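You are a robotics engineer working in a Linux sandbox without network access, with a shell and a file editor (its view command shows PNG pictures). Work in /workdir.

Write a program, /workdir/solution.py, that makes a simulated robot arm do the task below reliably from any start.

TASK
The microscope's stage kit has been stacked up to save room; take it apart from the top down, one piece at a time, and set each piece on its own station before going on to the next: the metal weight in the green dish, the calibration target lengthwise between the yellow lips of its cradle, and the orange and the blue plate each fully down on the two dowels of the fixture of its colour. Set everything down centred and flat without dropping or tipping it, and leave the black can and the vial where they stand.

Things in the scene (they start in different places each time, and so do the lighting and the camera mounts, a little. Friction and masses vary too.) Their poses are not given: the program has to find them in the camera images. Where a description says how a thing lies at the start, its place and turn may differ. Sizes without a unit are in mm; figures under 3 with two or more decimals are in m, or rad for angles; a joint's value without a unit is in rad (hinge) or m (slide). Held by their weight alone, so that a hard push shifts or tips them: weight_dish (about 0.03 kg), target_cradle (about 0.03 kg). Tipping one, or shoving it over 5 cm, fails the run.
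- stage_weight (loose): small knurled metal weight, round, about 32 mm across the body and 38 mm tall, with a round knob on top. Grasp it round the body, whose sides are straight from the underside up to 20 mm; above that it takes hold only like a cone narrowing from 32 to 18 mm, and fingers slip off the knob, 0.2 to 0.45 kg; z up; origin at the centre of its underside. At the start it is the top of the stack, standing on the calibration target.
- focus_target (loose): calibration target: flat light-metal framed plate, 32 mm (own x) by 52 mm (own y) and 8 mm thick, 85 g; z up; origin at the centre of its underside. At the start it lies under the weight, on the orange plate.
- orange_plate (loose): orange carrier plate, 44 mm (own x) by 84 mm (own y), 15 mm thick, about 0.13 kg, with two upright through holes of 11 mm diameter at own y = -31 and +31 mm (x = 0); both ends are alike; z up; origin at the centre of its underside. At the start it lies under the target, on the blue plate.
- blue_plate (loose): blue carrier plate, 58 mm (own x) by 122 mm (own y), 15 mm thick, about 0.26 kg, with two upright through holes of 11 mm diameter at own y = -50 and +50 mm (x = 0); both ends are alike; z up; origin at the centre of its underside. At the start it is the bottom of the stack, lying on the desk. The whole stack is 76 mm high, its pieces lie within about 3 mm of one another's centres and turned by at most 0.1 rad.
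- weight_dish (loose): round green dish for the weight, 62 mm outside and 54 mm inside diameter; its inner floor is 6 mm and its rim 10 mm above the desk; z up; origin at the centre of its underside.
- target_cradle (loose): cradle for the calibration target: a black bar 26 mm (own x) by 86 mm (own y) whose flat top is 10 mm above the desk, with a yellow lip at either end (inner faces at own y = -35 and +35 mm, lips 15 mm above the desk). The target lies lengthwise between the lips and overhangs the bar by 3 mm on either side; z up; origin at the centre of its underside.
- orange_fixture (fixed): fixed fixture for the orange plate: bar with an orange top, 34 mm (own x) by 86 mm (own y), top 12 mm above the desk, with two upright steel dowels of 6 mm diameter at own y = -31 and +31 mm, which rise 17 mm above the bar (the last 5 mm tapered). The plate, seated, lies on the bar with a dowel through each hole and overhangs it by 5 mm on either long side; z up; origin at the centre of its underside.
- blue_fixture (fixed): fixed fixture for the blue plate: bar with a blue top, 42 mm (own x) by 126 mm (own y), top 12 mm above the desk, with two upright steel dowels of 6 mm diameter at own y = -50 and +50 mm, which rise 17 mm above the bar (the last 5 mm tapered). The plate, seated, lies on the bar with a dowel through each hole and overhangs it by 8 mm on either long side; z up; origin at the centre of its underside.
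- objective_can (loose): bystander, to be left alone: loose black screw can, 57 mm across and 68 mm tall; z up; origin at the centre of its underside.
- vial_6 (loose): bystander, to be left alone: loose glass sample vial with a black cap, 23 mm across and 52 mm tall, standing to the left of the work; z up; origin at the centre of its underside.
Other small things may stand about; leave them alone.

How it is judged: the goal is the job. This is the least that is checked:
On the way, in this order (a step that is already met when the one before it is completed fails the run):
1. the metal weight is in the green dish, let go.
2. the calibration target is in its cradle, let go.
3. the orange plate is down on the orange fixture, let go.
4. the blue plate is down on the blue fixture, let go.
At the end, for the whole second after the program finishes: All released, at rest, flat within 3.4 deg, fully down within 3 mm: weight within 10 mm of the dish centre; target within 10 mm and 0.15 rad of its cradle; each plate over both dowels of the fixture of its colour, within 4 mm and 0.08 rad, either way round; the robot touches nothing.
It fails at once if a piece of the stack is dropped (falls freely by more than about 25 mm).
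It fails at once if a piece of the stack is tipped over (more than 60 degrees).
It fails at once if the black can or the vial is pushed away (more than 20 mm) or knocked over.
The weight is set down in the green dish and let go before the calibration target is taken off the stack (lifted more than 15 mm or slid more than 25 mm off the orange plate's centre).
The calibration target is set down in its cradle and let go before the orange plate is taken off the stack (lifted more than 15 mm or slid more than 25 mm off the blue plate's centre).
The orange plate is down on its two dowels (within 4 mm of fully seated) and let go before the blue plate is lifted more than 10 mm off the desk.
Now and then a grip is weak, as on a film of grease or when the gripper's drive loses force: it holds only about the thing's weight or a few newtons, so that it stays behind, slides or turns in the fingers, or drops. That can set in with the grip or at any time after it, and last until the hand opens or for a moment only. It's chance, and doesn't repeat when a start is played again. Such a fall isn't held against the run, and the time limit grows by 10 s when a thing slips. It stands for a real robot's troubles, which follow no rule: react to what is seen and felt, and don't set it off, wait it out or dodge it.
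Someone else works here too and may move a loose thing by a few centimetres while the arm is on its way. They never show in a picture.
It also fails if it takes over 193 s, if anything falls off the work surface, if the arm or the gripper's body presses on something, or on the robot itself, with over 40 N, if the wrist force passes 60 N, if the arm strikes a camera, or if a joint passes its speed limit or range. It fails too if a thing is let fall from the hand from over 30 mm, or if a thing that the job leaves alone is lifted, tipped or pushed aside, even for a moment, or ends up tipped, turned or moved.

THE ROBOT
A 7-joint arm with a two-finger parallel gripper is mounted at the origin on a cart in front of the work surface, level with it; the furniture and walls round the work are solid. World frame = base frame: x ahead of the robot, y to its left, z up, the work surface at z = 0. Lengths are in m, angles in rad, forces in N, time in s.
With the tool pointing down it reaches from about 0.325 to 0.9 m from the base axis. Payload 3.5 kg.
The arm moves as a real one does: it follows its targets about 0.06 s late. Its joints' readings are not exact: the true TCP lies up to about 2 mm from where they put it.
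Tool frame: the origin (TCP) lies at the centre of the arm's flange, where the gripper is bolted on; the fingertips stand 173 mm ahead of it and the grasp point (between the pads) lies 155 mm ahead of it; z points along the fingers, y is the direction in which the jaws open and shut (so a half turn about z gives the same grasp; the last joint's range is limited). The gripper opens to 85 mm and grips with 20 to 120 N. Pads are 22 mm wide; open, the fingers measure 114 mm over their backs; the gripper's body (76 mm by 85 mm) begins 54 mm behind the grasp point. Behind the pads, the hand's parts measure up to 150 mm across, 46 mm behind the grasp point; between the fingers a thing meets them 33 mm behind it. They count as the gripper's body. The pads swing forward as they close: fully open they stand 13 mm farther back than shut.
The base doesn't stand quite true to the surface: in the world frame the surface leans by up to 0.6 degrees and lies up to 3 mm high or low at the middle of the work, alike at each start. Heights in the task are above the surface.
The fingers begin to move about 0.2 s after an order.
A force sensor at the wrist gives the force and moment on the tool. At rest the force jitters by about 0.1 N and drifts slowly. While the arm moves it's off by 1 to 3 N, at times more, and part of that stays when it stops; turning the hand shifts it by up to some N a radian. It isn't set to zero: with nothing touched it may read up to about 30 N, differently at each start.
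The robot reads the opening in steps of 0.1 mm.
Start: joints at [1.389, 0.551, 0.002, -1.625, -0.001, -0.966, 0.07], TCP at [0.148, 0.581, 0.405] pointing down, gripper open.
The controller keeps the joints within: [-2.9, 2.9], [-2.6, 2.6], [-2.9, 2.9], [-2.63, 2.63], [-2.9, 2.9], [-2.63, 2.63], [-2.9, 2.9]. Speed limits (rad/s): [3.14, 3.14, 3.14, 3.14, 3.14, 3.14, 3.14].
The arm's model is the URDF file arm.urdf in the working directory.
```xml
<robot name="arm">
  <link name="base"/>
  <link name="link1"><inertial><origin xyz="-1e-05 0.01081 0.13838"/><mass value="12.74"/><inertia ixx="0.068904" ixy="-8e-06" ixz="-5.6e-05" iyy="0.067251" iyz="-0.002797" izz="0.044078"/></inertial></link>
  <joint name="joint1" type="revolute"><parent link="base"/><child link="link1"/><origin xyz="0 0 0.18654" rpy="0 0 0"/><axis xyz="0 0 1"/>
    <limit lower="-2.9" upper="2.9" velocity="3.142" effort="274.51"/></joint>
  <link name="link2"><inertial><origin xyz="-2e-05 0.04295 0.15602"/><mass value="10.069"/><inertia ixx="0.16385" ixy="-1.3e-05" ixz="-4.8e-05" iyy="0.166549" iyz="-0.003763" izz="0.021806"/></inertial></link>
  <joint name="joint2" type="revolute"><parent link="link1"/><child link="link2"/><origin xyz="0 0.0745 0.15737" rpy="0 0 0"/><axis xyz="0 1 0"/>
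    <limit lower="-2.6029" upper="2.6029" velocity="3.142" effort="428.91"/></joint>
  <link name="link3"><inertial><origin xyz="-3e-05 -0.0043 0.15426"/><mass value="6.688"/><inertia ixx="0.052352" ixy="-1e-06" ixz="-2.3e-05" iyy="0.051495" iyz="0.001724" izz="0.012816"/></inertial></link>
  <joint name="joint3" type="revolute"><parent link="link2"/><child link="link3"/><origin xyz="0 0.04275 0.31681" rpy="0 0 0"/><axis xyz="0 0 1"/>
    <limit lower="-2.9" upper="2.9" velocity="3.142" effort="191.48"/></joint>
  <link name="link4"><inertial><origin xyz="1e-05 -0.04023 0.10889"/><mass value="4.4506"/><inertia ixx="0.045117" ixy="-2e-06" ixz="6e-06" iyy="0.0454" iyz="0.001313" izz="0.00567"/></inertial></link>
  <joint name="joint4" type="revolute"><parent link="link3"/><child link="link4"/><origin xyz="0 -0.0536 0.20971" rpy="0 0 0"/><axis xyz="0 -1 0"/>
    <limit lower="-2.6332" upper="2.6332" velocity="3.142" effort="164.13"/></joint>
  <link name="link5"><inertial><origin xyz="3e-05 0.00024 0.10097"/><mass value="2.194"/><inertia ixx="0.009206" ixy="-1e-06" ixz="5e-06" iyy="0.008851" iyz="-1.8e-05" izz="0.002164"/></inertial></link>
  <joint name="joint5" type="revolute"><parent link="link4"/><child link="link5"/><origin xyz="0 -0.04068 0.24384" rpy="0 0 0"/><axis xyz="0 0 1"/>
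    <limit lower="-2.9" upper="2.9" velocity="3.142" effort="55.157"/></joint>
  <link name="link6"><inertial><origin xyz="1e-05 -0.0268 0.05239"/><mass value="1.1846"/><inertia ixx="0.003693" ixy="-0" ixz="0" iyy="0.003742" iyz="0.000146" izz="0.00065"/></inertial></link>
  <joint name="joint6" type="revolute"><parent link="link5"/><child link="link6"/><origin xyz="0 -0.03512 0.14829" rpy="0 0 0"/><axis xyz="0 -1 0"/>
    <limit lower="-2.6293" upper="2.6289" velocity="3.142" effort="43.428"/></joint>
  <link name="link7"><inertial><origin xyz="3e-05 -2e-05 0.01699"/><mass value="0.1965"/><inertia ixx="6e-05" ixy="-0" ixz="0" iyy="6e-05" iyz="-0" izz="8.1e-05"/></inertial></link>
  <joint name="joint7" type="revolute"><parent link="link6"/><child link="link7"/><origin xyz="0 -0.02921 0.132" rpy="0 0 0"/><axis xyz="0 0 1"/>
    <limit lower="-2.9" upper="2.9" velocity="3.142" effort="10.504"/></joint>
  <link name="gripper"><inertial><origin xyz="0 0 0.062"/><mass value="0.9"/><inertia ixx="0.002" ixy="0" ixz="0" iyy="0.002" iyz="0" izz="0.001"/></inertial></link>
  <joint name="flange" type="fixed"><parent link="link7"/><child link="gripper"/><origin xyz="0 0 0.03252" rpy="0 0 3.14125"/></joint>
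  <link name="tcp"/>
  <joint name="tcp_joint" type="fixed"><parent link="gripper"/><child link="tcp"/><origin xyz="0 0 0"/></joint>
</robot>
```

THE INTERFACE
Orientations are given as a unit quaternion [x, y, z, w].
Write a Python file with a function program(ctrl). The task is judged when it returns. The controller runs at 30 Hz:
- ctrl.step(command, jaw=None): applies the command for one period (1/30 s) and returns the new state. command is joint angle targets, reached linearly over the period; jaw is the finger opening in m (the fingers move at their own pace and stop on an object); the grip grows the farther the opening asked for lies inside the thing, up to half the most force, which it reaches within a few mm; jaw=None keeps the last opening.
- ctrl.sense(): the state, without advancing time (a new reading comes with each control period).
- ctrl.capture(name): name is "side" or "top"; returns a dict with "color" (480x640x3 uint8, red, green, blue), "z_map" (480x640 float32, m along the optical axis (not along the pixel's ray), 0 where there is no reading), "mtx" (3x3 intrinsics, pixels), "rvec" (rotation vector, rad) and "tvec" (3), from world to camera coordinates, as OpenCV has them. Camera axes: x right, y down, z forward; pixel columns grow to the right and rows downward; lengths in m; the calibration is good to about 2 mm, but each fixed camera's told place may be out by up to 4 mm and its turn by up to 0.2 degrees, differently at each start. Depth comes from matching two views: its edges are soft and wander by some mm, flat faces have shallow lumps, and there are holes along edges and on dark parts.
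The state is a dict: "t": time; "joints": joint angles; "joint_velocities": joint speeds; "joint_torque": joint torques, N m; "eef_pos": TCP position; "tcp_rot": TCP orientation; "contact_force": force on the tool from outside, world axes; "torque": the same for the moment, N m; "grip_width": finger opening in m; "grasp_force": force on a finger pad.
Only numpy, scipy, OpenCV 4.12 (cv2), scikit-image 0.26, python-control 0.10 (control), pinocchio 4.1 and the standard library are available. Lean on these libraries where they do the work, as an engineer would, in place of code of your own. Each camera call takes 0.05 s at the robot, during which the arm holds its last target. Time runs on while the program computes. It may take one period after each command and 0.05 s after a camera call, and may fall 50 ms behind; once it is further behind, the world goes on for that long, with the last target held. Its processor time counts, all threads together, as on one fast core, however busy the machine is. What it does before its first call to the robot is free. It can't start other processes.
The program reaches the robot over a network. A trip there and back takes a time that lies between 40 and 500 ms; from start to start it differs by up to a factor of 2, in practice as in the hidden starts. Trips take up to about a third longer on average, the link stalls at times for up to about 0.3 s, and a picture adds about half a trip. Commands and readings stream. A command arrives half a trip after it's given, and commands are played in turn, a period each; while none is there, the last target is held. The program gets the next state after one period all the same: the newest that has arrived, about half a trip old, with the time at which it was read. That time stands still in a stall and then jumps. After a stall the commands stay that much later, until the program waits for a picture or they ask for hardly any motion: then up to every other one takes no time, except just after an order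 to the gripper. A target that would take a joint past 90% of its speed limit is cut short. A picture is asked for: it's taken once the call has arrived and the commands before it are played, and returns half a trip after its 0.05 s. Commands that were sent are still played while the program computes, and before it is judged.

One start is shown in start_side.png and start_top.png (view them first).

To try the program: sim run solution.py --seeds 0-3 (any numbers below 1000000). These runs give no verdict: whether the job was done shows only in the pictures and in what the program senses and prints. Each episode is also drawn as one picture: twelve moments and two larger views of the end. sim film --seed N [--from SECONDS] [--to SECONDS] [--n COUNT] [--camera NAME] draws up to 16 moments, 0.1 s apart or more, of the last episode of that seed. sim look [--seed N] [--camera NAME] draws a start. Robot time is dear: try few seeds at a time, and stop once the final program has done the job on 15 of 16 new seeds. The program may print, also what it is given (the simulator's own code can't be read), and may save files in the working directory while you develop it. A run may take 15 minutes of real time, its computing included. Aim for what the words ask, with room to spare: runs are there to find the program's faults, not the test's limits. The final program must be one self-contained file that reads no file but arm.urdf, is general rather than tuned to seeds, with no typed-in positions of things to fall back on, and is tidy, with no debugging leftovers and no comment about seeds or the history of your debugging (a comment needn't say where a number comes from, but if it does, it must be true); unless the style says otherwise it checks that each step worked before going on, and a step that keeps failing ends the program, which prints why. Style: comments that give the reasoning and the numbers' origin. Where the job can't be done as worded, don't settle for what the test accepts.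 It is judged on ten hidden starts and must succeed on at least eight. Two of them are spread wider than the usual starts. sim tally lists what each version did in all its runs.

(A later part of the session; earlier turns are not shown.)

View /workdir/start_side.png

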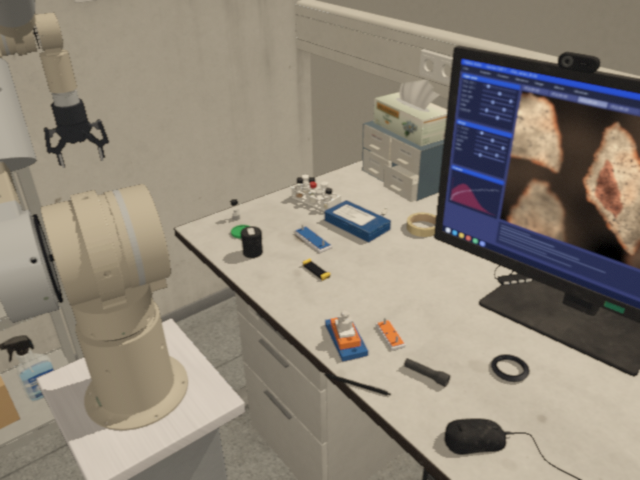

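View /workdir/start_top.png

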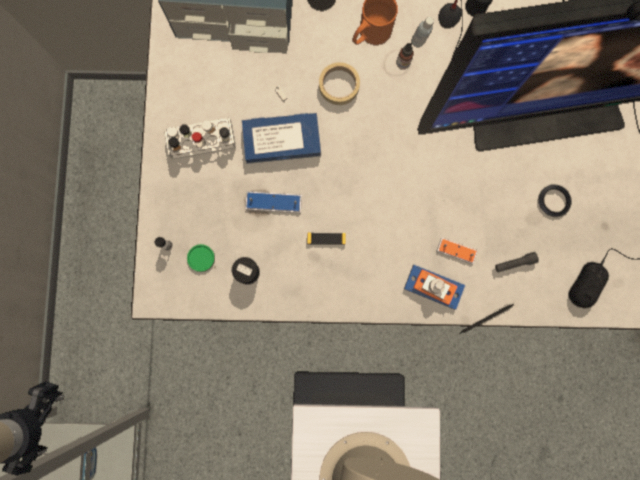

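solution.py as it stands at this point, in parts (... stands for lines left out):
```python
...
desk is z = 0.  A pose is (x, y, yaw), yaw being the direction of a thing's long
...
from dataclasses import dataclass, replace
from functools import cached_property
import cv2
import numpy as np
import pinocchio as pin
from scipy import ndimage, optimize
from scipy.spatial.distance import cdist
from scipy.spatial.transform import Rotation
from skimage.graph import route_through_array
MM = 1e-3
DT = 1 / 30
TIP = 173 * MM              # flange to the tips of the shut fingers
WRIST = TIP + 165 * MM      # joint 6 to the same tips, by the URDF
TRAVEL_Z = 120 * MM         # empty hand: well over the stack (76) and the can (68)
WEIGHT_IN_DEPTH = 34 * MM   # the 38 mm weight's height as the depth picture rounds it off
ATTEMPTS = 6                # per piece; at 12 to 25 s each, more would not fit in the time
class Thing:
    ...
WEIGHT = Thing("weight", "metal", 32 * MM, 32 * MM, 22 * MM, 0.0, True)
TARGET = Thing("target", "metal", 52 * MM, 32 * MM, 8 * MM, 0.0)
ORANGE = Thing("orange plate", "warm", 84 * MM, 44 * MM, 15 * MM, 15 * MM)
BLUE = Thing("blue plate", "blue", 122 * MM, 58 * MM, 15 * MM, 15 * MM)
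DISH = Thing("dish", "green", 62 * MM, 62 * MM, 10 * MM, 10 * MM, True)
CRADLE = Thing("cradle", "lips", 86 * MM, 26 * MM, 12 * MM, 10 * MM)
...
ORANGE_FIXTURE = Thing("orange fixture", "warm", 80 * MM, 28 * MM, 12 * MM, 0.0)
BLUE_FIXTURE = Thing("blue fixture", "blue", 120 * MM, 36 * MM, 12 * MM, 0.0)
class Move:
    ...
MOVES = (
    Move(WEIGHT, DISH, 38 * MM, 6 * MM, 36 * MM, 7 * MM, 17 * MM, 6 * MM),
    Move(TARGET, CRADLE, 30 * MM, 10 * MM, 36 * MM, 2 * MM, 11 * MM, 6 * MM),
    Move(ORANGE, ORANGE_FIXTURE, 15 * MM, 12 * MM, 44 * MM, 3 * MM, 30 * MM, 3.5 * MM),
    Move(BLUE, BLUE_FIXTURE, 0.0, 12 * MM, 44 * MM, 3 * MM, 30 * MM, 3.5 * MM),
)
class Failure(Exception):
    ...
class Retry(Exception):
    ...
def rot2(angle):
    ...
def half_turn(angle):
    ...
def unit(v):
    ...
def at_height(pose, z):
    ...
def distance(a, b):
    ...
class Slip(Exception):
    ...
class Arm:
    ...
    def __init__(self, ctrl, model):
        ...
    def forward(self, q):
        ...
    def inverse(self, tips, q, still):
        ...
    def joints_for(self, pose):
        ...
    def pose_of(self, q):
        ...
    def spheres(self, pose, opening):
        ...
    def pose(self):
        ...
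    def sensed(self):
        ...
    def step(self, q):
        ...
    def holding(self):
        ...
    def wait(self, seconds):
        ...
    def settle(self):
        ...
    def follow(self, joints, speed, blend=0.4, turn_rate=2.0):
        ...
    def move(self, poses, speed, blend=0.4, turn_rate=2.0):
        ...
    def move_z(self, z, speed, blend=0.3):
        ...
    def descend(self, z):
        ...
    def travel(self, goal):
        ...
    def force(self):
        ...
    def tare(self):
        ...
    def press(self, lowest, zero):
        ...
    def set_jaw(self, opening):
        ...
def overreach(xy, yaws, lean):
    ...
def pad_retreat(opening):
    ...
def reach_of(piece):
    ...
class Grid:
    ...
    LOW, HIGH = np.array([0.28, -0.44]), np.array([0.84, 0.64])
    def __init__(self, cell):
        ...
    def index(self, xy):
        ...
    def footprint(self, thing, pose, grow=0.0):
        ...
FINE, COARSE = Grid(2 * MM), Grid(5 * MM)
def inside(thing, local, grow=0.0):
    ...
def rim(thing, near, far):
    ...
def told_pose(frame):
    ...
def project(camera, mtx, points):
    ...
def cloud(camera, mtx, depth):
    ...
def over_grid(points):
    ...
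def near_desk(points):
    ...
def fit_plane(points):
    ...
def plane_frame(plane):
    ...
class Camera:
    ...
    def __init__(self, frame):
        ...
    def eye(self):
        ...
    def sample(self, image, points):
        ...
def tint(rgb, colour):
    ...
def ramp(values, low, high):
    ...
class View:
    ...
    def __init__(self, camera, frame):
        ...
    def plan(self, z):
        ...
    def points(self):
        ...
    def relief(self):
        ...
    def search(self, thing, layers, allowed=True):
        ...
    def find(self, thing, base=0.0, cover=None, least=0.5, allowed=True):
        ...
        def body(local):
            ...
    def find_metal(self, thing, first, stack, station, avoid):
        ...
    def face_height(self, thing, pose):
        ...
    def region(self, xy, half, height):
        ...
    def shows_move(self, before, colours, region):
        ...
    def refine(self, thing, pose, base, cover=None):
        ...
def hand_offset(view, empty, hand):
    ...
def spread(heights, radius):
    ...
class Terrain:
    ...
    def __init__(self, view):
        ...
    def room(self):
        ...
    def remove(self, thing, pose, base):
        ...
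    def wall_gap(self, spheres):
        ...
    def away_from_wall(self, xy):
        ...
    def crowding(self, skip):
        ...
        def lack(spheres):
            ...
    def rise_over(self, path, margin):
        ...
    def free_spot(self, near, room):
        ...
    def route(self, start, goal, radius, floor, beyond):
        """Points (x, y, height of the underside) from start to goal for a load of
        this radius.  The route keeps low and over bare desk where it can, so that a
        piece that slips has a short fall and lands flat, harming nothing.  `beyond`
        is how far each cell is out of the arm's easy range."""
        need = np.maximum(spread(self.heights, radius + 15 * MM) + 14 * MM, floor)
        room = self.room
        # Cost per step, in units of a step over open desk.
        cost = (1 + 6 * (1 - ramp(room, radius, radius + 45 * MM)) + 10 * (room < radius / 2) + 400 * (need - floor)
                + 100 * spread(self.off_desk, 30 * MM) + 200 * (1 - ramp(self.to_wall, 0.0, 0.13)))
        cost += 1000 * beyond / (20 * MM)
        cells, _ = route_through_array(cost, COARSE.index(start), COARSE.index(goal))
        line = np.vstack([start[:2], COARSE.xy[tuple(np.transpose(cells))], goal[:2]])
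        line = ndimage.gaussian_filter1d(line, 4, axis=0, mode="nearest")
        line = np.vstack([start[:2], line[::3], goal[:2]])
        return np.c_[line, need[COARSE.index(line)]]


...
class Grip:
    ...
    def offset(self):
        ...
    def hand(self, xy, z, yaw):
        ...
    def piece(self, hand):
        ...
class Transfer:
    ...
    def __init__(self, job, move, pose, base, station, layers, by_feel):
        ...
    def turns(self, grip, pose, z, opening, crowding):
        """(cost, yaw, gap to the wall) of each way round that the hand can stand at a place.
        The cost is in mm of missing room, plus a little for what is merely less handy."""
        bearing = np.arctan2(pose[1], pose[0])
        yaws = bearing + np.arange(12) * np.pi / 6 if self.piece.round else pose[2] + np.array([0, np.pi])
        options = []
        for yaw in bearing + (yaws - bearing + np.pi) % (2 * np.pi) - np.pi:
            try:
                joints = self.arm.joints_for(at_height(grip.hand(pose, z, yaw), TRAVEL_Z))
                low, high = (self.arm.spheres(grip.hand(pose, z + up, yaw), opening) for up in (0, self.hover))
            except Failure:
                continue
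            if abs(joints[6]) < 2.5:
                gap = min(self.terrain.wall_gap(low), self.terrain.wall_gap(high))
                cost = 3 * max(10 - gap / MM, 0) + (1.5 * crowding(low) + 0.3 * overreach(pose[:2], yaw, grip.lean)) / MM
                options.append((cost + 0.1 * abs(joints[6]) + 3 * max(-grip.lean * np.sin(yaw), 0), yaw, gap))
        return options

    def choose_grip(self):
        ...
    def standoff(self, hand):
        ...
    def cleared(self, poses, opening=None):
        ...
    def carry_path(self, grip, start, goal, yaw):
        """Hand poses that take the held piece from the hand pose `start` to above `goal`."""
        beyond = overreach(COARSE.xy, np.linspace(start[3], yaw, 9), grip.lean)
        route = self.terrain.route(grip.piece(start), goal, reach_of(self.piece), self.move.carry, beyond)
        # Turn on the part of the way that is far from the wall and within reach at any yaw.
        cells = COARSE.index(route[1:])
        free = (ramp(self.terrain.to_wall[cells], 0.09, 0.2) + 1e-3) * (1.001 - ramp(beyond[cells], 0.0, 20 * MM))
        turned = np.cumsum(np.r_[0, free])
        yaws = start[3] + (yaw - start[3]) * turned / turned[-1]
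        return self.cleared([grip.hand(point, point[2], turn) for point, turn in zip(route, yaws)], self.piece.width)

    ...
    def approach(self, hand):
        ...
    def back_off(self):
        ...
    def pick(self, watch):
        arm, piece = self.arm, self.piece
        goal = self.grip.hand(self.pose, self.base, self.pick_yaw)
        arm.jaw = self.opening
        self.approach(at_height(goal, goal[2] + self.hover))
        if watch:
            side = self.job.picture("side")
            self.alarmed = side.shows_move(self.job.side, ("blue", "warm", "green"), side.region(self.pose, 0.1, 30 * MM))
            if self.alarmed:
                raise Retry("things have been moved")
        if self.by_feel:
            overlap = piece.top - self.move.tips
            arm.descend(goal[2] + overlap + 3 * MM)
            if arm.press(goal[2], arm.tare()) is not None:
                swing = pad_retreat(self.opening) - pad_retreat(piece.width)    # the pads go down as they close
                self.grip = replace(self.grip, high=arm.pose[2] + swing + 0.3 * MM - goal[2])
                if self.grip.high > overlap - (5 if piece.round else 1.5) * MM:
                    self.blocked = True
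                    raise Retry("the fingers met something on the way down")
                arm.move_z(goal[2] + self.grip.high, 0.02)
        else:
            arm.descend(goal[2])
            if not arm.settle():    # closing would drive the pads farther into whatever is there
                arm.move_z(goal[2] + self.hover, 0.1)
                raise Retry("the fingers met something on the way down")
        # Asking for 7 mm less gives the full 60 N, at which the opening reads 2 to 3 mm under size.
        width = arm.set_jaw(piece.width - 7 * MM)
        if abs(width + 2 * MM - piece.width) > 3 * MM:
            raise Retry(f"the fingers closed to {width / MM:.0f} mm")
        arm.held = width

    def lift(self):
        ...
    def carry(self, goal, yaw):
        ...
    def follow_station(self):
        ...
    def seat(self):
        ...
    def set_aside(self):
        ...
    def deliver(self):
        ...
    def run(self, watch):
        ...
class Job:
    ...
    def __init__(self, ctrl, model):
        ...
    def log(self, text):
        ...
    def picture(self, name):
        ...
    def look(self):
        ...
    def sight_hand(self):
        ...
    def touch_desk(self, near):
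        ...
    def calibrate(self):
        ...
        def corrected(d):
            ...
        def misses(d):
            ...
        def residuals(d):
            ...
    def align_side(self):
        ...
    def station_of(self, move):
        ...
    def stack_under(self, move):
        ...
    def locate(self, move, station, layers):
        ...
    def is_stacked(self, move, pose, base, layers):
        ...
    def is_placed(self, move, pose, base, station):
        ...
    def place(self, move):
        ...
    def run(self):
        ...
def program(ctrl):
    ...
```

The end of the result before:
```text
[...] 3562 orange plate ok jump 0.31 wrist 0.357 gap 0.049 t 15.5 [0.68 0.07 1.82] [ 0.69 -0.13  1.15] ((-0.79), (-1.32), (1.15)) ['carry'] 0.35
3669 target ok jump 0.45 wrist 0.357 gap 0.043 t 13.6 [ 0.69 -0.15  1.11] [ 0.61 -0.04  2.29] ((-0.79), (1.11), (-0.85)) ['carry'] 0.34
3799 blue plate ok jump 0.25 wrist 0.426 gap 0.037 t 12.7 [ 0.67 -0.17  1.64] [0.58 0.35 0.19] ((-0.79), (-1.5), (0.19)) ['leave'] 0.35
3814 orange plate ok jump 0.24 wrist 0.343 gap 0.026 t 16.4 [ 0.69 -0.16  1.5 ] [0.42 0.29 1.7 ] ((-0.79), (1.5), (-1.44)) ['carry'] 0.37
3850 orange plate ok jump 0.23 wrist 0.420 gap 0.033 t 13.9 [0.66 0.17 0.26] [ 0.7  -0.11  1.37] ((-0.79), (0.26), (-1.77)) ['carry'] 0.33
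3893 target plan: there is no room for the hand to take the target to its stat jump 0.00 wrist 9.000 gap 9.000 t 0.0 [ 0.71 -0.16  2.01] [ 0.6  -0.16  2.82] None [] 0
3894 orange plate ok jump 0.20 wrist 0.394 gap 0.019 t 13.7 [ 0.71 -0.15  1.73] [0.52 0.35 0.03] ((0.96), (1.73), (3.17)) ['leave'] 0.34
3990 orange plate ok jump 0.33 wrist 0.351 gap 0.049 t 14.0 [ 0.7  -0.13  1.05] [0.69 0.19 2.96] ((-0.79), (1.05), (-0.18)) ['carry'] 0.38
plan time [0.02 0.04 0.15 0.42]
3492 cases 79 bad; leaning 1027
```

```bash
cd /workdir && python - <<'E'
s=open('solution.py').read()
def rep(a,b):
    global s
    assert s.count(a)==1,a
    s=s.replace(a,b)
rep('''        return self.cleared([grip.hand(point, point[2], turn) for point, turn in zip(route, yaws)], self.piece.width)
''','''        path = self.cleared([grip.hand(point, point[2], turn) for point, turn in zip(route, yaws)], self.piece.width)
        # With the wrist straight the elbow swings over, and the hand strays by some cm.
        elbow = [self.arm.joints_for(pose)[2] for pose in path]
        if np.any(np.abs(np.diff(elbow)) > 0.2 + 2 * np.abs(np.diff(yaws))):
            raise Retry("the way leads through a singular pose")
        return path
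''')
open('solution.py','w').write(s)
E
sed -i 's/x\[2\]>.15/x[2]>.35/' dev/mc.py
export OMP_NUM_THREADS=1 OPENBLAS_NUM_THREADS=1; python dev/mc.py solution 4000 | sed 's/np.float64//g' | tail -90
```

```text
117 target plan: there is no room for the hand to take the target to its stat jump 0.00 wrist 9.000 gap 9.000 t 0.0 [ 0.7  -0.17  1.9 ] [0.5  0.1  0.95] None [] 0
133 target approach: the way is blocked jump 0.00 wrist 9.000 gap 9.000 t 0.0 [ 0.71 -0.12  1.13] [0.57 0.14 0.75] ((0.96), (1.13), (0.75)) [] 0.37
202 orange plate ok jump 0.59 wrist 0.327 gap 0.039 t 15.3 [0.49 0.06 2.56] [ 0.69 -0.15  1.38] ((-0.79), (-0.58), (1.38)) ['carry'] 0.38
597 target ok jump 0.44 wrist 0.322 gap 0.028 t 13.3 [ 0.69 -0.11  1.3 ] [ 0.55 -0.14  2.65] ((-0.79), (1.3), (-0.49)) ['carry'] 0.35
681 target ok jump 0.50 wrist 0.342 gap 0.040 t 13.3 [ 0.54 -0.02  2.49] [ 0.7  -0.08  0.74] ((-0.79), (-0.65), (0.74)) ['carry'] 0.37
777 target ok jump 0.47 wrist 0.343 gap 0.039 t 15.0 [0.58 0.02 1.89] [ 0.71 -0.16  1.06] ((-0.79), (-1.26), (1.06)) ['carry'] 0.34
871 blue plate ok jump 0.49 wrist 0.334 gap 0.019 t 13.8 [ 0.64 -0.08  2.76] [ 0.71 -0.16  1.63] ((-0.96), (-0.38), (-1.52)) ['approach'] 0.36
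887 blue plate ok jump 0.10 wrist 0.447 gap -0.004 t 12.2 [ 0.7  -0.15  1.46] [ 0.43 -0.11  2.68] ((0.52), (1.46), (-0.46)) ['approach'] 0.34
1210 orange plate ok jump 0.15 wrist 0.448 gap -0.004 t 12.3 [ 0.49 -0.01  1.76] [ 0.7  -0.17  1.68] ((0.96), (1.76), (1.68)) ['approach'] 0.35
1334 orange plate plan: there is no room for the hand to take the orange plate to it jump 0.00 wrist 9.000 gap 9.000 t 0.0 [ 0.71 -0.18  1.5 ] [0.61 0.13 0.83] None [] 0
1578 orange plate ok jump 0.13 wrist 0.449 gap -0.006 t 13.4 [0.47 0.27 1.19] [ 0.7  -0.14  1.26] ((0.79), (1.19), (-1.88)) ['leave'] 0.35
1593 target leave: the point [ 0.683 -0.15   0.12 ] is out of reach jump 0.09 wrist 0.332 gap 0.080 t 9.6 [0.39 0.1  0.02] [ 0.68 -0.15  2.7 ] ((0.96), (0.02), (2.7)) ['carry'] 0.31
1658 orange plate ok jump 0.47 wrist 0.325 gap 0.033 t 15.4 [ 0.52 -0.05  2.34] [ 0.69 -0.17  1.41] ((-0.79), (-0.8), (1.41)) ['carry'] 0.4
1897 target plan: there is no room for the hand to take the target to its stat jump 0.00 wrist 9.000 gap 9.000 t 0.0 [0.41 0.3  1.28] [ 0.71 -0.19  1.72] None [] 0
2277 target ok jump 0.42 wrist 0.363 gap 0.031 t 14.7 [ 0.71 -0.18  1.2 ] [0.41 0.23 2.59] ((-0.79), (1.2), (-0.55)) ['carry'] 0.51
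2429 target plan: there is no room for the hand to take the target to its stat jump 0.00 wrist 9.000 gap 9.000 t 0.0 [ 0.71 -0.14  1.17] [0.6  0.23 2.5 ] None [] 0
2554 orange plate ok jump 0.70 wrist 0.326 gap 0.034 t 15.3 [0.53 0.28 2.58] [ 0.69 -0.14  1.43] ((-0.79), (-0.57), (1.43)) ['carry'] 0.45
2821 target approach: the way is blocked jump 0.00 wrist 9.000 gap 9.000 t 0.0 [ 0.71 -0.12  1.23] [0.47 0.16 0.52] ((0.96), (1.23), (0.52)) [] 0.29
2949 target plan: there is no room for the hand to take the target to its stat jump 0.00 wrist 9.000 gap 9.000 t 0.0 [ 0.71 -0.16  1.52] [0.5  0.36 1.22] None [] 0
3243 blue plate ok jump 0.16 wrist 0.288 gap 0.050 t 13.0 [0.46 0.02 2.46] [ 0.69 -0.17  1.93] ((0.96), (2.46), (1.93)) ['approach'] 0.37
3274 orange plate ok jump 0.40 wrist 0.363 gap 0.029 t 13.3 [0.66 0.02 0.19] [ 0.69 -0.17  1.9 ] ((-0.79), (0.19), (-1.25)) ['carry'] 0.33
3382 orange plate plan: there is no room for the hand to take the orange plate to it jump 0.00 wrist 9.000 gap 9.000 t 0.0 [ 0.71 -0.16  1.44] [0.42 0.23 0.43] None [] 0
3669 target ok jump 0.45 wrist 0.357 gap 0.043 t 13.6 [ 0.69 -0.15  1.11] [ 0.61 -0.04  2.29] ((-0.79), (1.11), (-0.85)) ['carry'] 0.34
3893 target plan: there is no room for the hand to take the target to its stat jump 0.00 wrist 9.000 gap 9.000 t 0.0 [ 0.71 -0.16  2.01] [ 0.6  -0.16  2.82] None [] 0
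plan time [0.03 0.04 0.15 0.56]
3492 cases 24 bad; leaning 1025
```

```bash
cd /workdir && python - <<'E'
s=open('solution.py').read()
def rep(a,b):
    global s
    assert s.count(a)==1,a
    s=s.replace(a,b)
rep('''                cost = 3 * max(10 - gap / MM, 0) + (1.5 * crowding(low) + 0.3 * overreach(pose[:2], yaw, grip.lean)) / MM
''','''                cost = (3 * max(10 * MM - gap, 0) + 1.5 * crowding(low)
                        + 0.3 * overreach(pose[:2], yaw, grip.lean)) / MM
''')
rep("        cost += 1000 * beyond / (20 * MM)\n","        cost += 50 * beyond / MM\n")
open('solution.py','w').write(s)
E
awk 'length>120{print FNR": "length}' solution.py; sed -n 800,885p solution.py; md5sum solution.py; sim run solution.py --seeds 2007
```

```text
906: 122
        The cost is in mm of missing room, plus a little for what is merely less handy."""
        bearing = np.arctan2(pose[1], pose[0])
        yaws = bearing + np.arange(12) * np.pi / 6 if self.piece.round else pose[2] + np.array([0, np.pi])
        options = []
        for yaw in bearing + (yaws - bearing + np.pi) % (2 * np.pi) - np.pi:
            try:
                joints = self.arm.joints_for(at_height(grip.hand(pose, z, yaw), TRAVEL_Z))
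                low, high = (self.arm.spheres(grip.hand(pose, z + up, yaw), opening) for up in (0, self.hover))
            except Failure:
                continue
            if abs(joints[6]) < 2.5:
                gap = min(self.terrain.wall_gap(low), self.terrain.wall_gap(high))
                cost = (3 * max(10 * MM - gap, 0) + 1.5 * crowding(low)
                        + 0.3 * overreach(pose[:2], yaw, grip.lean)) / MM
                options.append((cost + 0.1 * abs(joints[6]) + 3 * max(-grip.lean * np.sin(yaw), 0), yaw, gap))
        return options

    def choose_grip(self):
        """The middle of the piece with an upright hand, unless that lacks room at either
        end of the way or between; then the least shift and lean that make room."""
        piece, move = self.piece, self.move
        shifts = [0.0] if piece.round else np.linspace(-1, 1, 7) * (piece.length / 2 - 14 * MM)
        leans = np.radians(np.arange(-30, 31, 10) if piece.round else [-55, -45, -30, -15, 0, 15, 30, 45, 55])
        grips = sorted(((8 * abs(lean) + 0.1 * abs(shift) / MM, Grip(move, shift, lean))
                        for shift in shifts for lean in leans), key=lambda entry: entry[0])
        options = []
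        for price, grip in grips:
            starts = self.turns(grip, self.pose, self.base, self.opening, self.crowding_at_piece)
            ends = self.turns(grip, self.station, move.seat, self.released, self.crowding_at_station)
            options += [(price + cost + end_cost + 0.3 * abs(end_yaw - yaw), grip, yaw, end_yaw)
                        for cost, yaw, gap in starts for end_cost, end_yaw, end_gap in ends
                        if min(gap, end_gap) > -5 * MM]     # the map is only good to one cell
            options.sort(key=lambda option: option[0])
            # No later grip can beat an option that costs less than this one's price.
            while options and (options[0][0] <= price or grip is grips[-1][1]):
                _, chosen, yaw, end_yaw = options.pop(0)
                try:
                    self.carry_path(chosen, chosen.hand(self.pose, self.base, yaw), self.station, end_yaw)
                except (Failure, Retry):
                    continue
                return chosen, yaw, end_yaw
        raise Failure(f"there is no room for the hand to take the {piece.name} to its station")

    def standoff(self, hand):
        """The hand's pose, moved out from the wall until it is free to rise and stand upright."""
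        step = np.r_[15 * MM * self.terrain.away_from_wall(hand), 0, 0, 0]
        for k in range(12):
            high = at_height(hand + k * step, TRAVEL_Z)
            upright = np.r_[high[:4], 0.0]
            if min(self.terrain.wall_gap(self.arm.spheres(p, self.opening)) for p in (high, upright)) > 25 * MM:
                break
        return hand + k * step

    def cleared(self, poses, opening=None):
        """A path of hand poses, raised where the hand would come within 12 mm of a low thing."""
        poses = np.array(poses)
        spheres = np.array([self.arm.spheres(p, opening or max(self.arm.jaw, self.piece.width)) for p in poses])
        z = ndimage.maximum_filter1d(poses[:, 2] + self.terrain.rise_over(spheres, 12 * MM), 3)
        spheres[..., 2] += (z - poses[:, 2])[:, None]
        poses[:, 2] = z
        if self.terrain.wall_gap(np.vstack(spheres)) < -8 * MM:
            raise Retry("the way is blocked")
        return poses

    def carry_path(self, grip, start, goal, yaw):
        """Hand poses that take the held piece from the hand pose `start` to above `goal`."""
        beyond = overreach(COARSE.xy, np.linspace(start[3], yaw, 9), grip.lean)
        route = self.terrain.route(grip.piece(start), goal, reach_of(self.piece), self.move.carry, beyond)
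        # Turn on the part of the way that is far from the wall and within reach at any yaw.
        cells = COARSE.index(route[1:])
        free = (ramp(self.terrain.to_wall[cells], 0.09, 0.2) + 1e-3) * (1.001 - ramp(beyond[cells], 0.0, 20 * MM))
        turned = np.cumsum(np.r_[0, free])
        yaws = start[3] + (yaw - start[3]) * turned / turned[-1]
        path = self.cleared([grip.hand(point, point[2], turn) for point, turn in zip(route, yaws)], self.piece.width)
        # With the wrist straight the elbow swings over, and the hand strays by some cm.
        elbow = [self.arm.joints_for(pose)[2] for pose in path]
        if np.any(np.abs(np.diff(elbow)) > 0.2 + 2 * np.abs(np.diff(yaws))):
            raise Retry("the way leads through a singular pose")
        return path

    # -- moving

    def approach(self, hand):
        """Bring the empty hand to a pose; near the wall it comes in sideways and slowly."""
        outside = self.standoff(hand)
        if distance(outside, hand) == 0:
f6d81dc9f630b8b90da263127b9550a8  solution.py
seed 2007: ran (93.33 s, 7.95 s of it while the program computed)
  peaks (forces smoothed over 0.04 s; joint_speed as a share of its limit): {'wrist_N': 17.83, 'joint_speed': 0.65}; upsets: ['weight_dish was moved 34 mm at 3.0 s']
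  printed:
      18.4 s  camera fitted to the hand within 0.2 mm
      35.8 s  the weight is in place, 1.6 mm off centre
      56.4 s  the target is in place, 1.3 mm off centre
      73.5 s  the orange plate is in place, 1.9 mm off centre
      90.8 s  the blue plate is in place, 0.1 mm off centre
      90.8 s  the weight is in place, 1.5 mm off centre
      90.8 s  the target is in place, 1.2 mm off centre
      90.8 s  the orange plate is in place, 1.9 mm off centre
      90.8 s  done
seed 2007 drawn, picture: /workdir/pics/film_58_2007.png
1 run
```

```bash
cd /workdir && python - <<'E'
s=open('solution.py').read()
a='''            self.alarmed = side.shows_move(self.job.side, ("blue", "warm", "green"), side.region(self.pose, 0.1, 30 * MM))
'''
assert a in s
s=s.replace(a,'''            around = side.region(self.pose, 0.1, 30 * MM)
            self.alarmed = side.shows_move(self.job.side, ("blue", "warm", "green"), around)
''')
open('solution.py','w').write(s)
E
md5sum solution.py; sim run solution.py --seeds 3000-3003
```

```text
08b2448dea3651161b335625da83f3e8  solution.py
seed 3000: ran (107.49 s, 10.53 s of it while the program computed)
  peaks (forces smoothed over 0.04 s; joint_speed as a share of its limit): {'wrist_N': 23.36, 'joint_speed': 0.65}; upsets: ['weight_dish was moved 17 mm at 4.6 s']
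  printed:
      23.0 s  camera fitted to the hand within 0.3 mm
      41.7 s  the weight is in place, 1.7 mm off centre
      46.9 s  target: the grip gave way
      73.7 s  target: the fingers met something on the way down
      83.4 s  target: the fingers closed to 45 mm
      92.3 s  target: the fingers met something on the way down
     101.9 s  target: the fingers closed to 45 mm
    stopped: the target is not in place after 6 attempts
seed 3001: ran (97.71 s, 7.56 s of it while the program computed)
  peaks (forces smoothed over 0.04 s; joint_speed as a share of its limit): {'wrist_N': 26.65, 'joint_speed': 0.64}
  printed:
      20.9 s  camera fitted to the hand within 0.2 mm
      41.0 s  the weight is in place, 0.2 mm off centre
      57.4 s  the target is in place, 1.0 mm off centre
      76.7 s  the orange plate is in place, 0.7 mm off centre
      95.2 s  the blue plate is in place, 0.5 mm off centre
      95.2 s  the weight is in place, 0.2 mm off centre
      95.2 s  the target is in place, 1.0 mm off centre
      95.2 s  the orange plate is in place, 0.7 mm off centre
      95.2 s  done
seed 3002: ran (94.72 s, 7.65 s of it while the program computed)
  peaks (forces smoothed over 0.04 s; joint_speed as a share of its limit): {'wrist_N': 16.19, 'joint_speed': 0.65}
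  printed:
      21.3 s  camera fitted to the hand within 0.3 mm
      40.3 s  the weight is in place, 0.9 mm off centre
      54.6 s  the target is in place, 0.4 mm off centre
      74.6 s  the orange plate is in place, 0.8 mm off centre
      92.1 s  the blue plate is in place, 0.7 mm off centre
      92.1 s  the weight is in place, 0.9 mm off centre
      92.1 s  the target is in place, 0.4 mm off centre
      92.1 s  the orange plate is in place, 0.8 mm off centre
      92.1 s  done
seed 3003: ran (94.04 s, 7.65 s of it while the program computed)
  peaks (forces smoothed over 0.04 s; joint_speed as a share of its limit): {'wrist_N': 18.41, 'joint_speed': 0.7}
  printed:
      19.1 s  camera fitted to the hand within 0.3 mm
      35.6 s  the weight is in place, 1.2 mm off centre
      51.7 s  the target is in place, 0.4 mm off centre
      70.8 s  the orange plate is in place, 0.6 mm off centre
      91.5 s  the blue plate is in place, 0.8 mm off centre
      91.5 s  the weight is in place, 1.2 mm off centre
      91.5 s  the target is in place, 0.3 mm off centre
      91.5 s  the orange plate is in place, 0.5 mm off centre
      91.5 s  done
seed 3000 drawn, picture: /workdir/pics/film_62_3000.png
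seed 3001 drawn, picture: /workdir/pics/film_62_3001.png
seed 3002 drawn, picture: /workdir/pics/film_62_3002.png
seed 3003 drawn, picture: /workdir/pics/film_62_3003.png
4 run
```

View /workdir/pics/film_62_3000.png

```bash
cd /workdir && sim film --seed 3000 --from 45 --to 75 --n 16 --camera top
```

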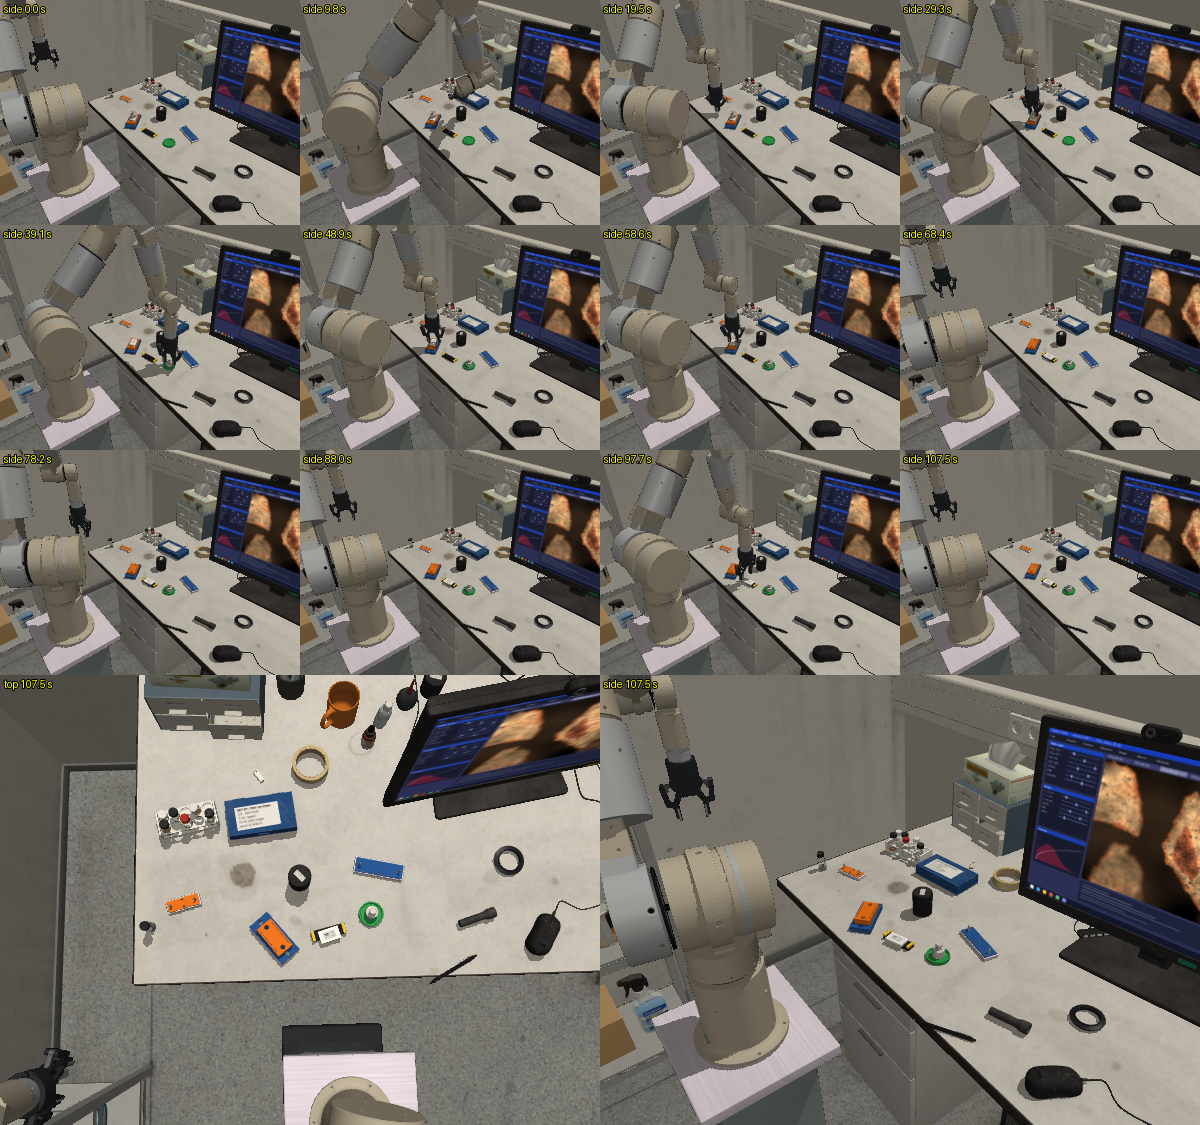

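```text
picture: /workdir/pics/part_6_3000.png
```

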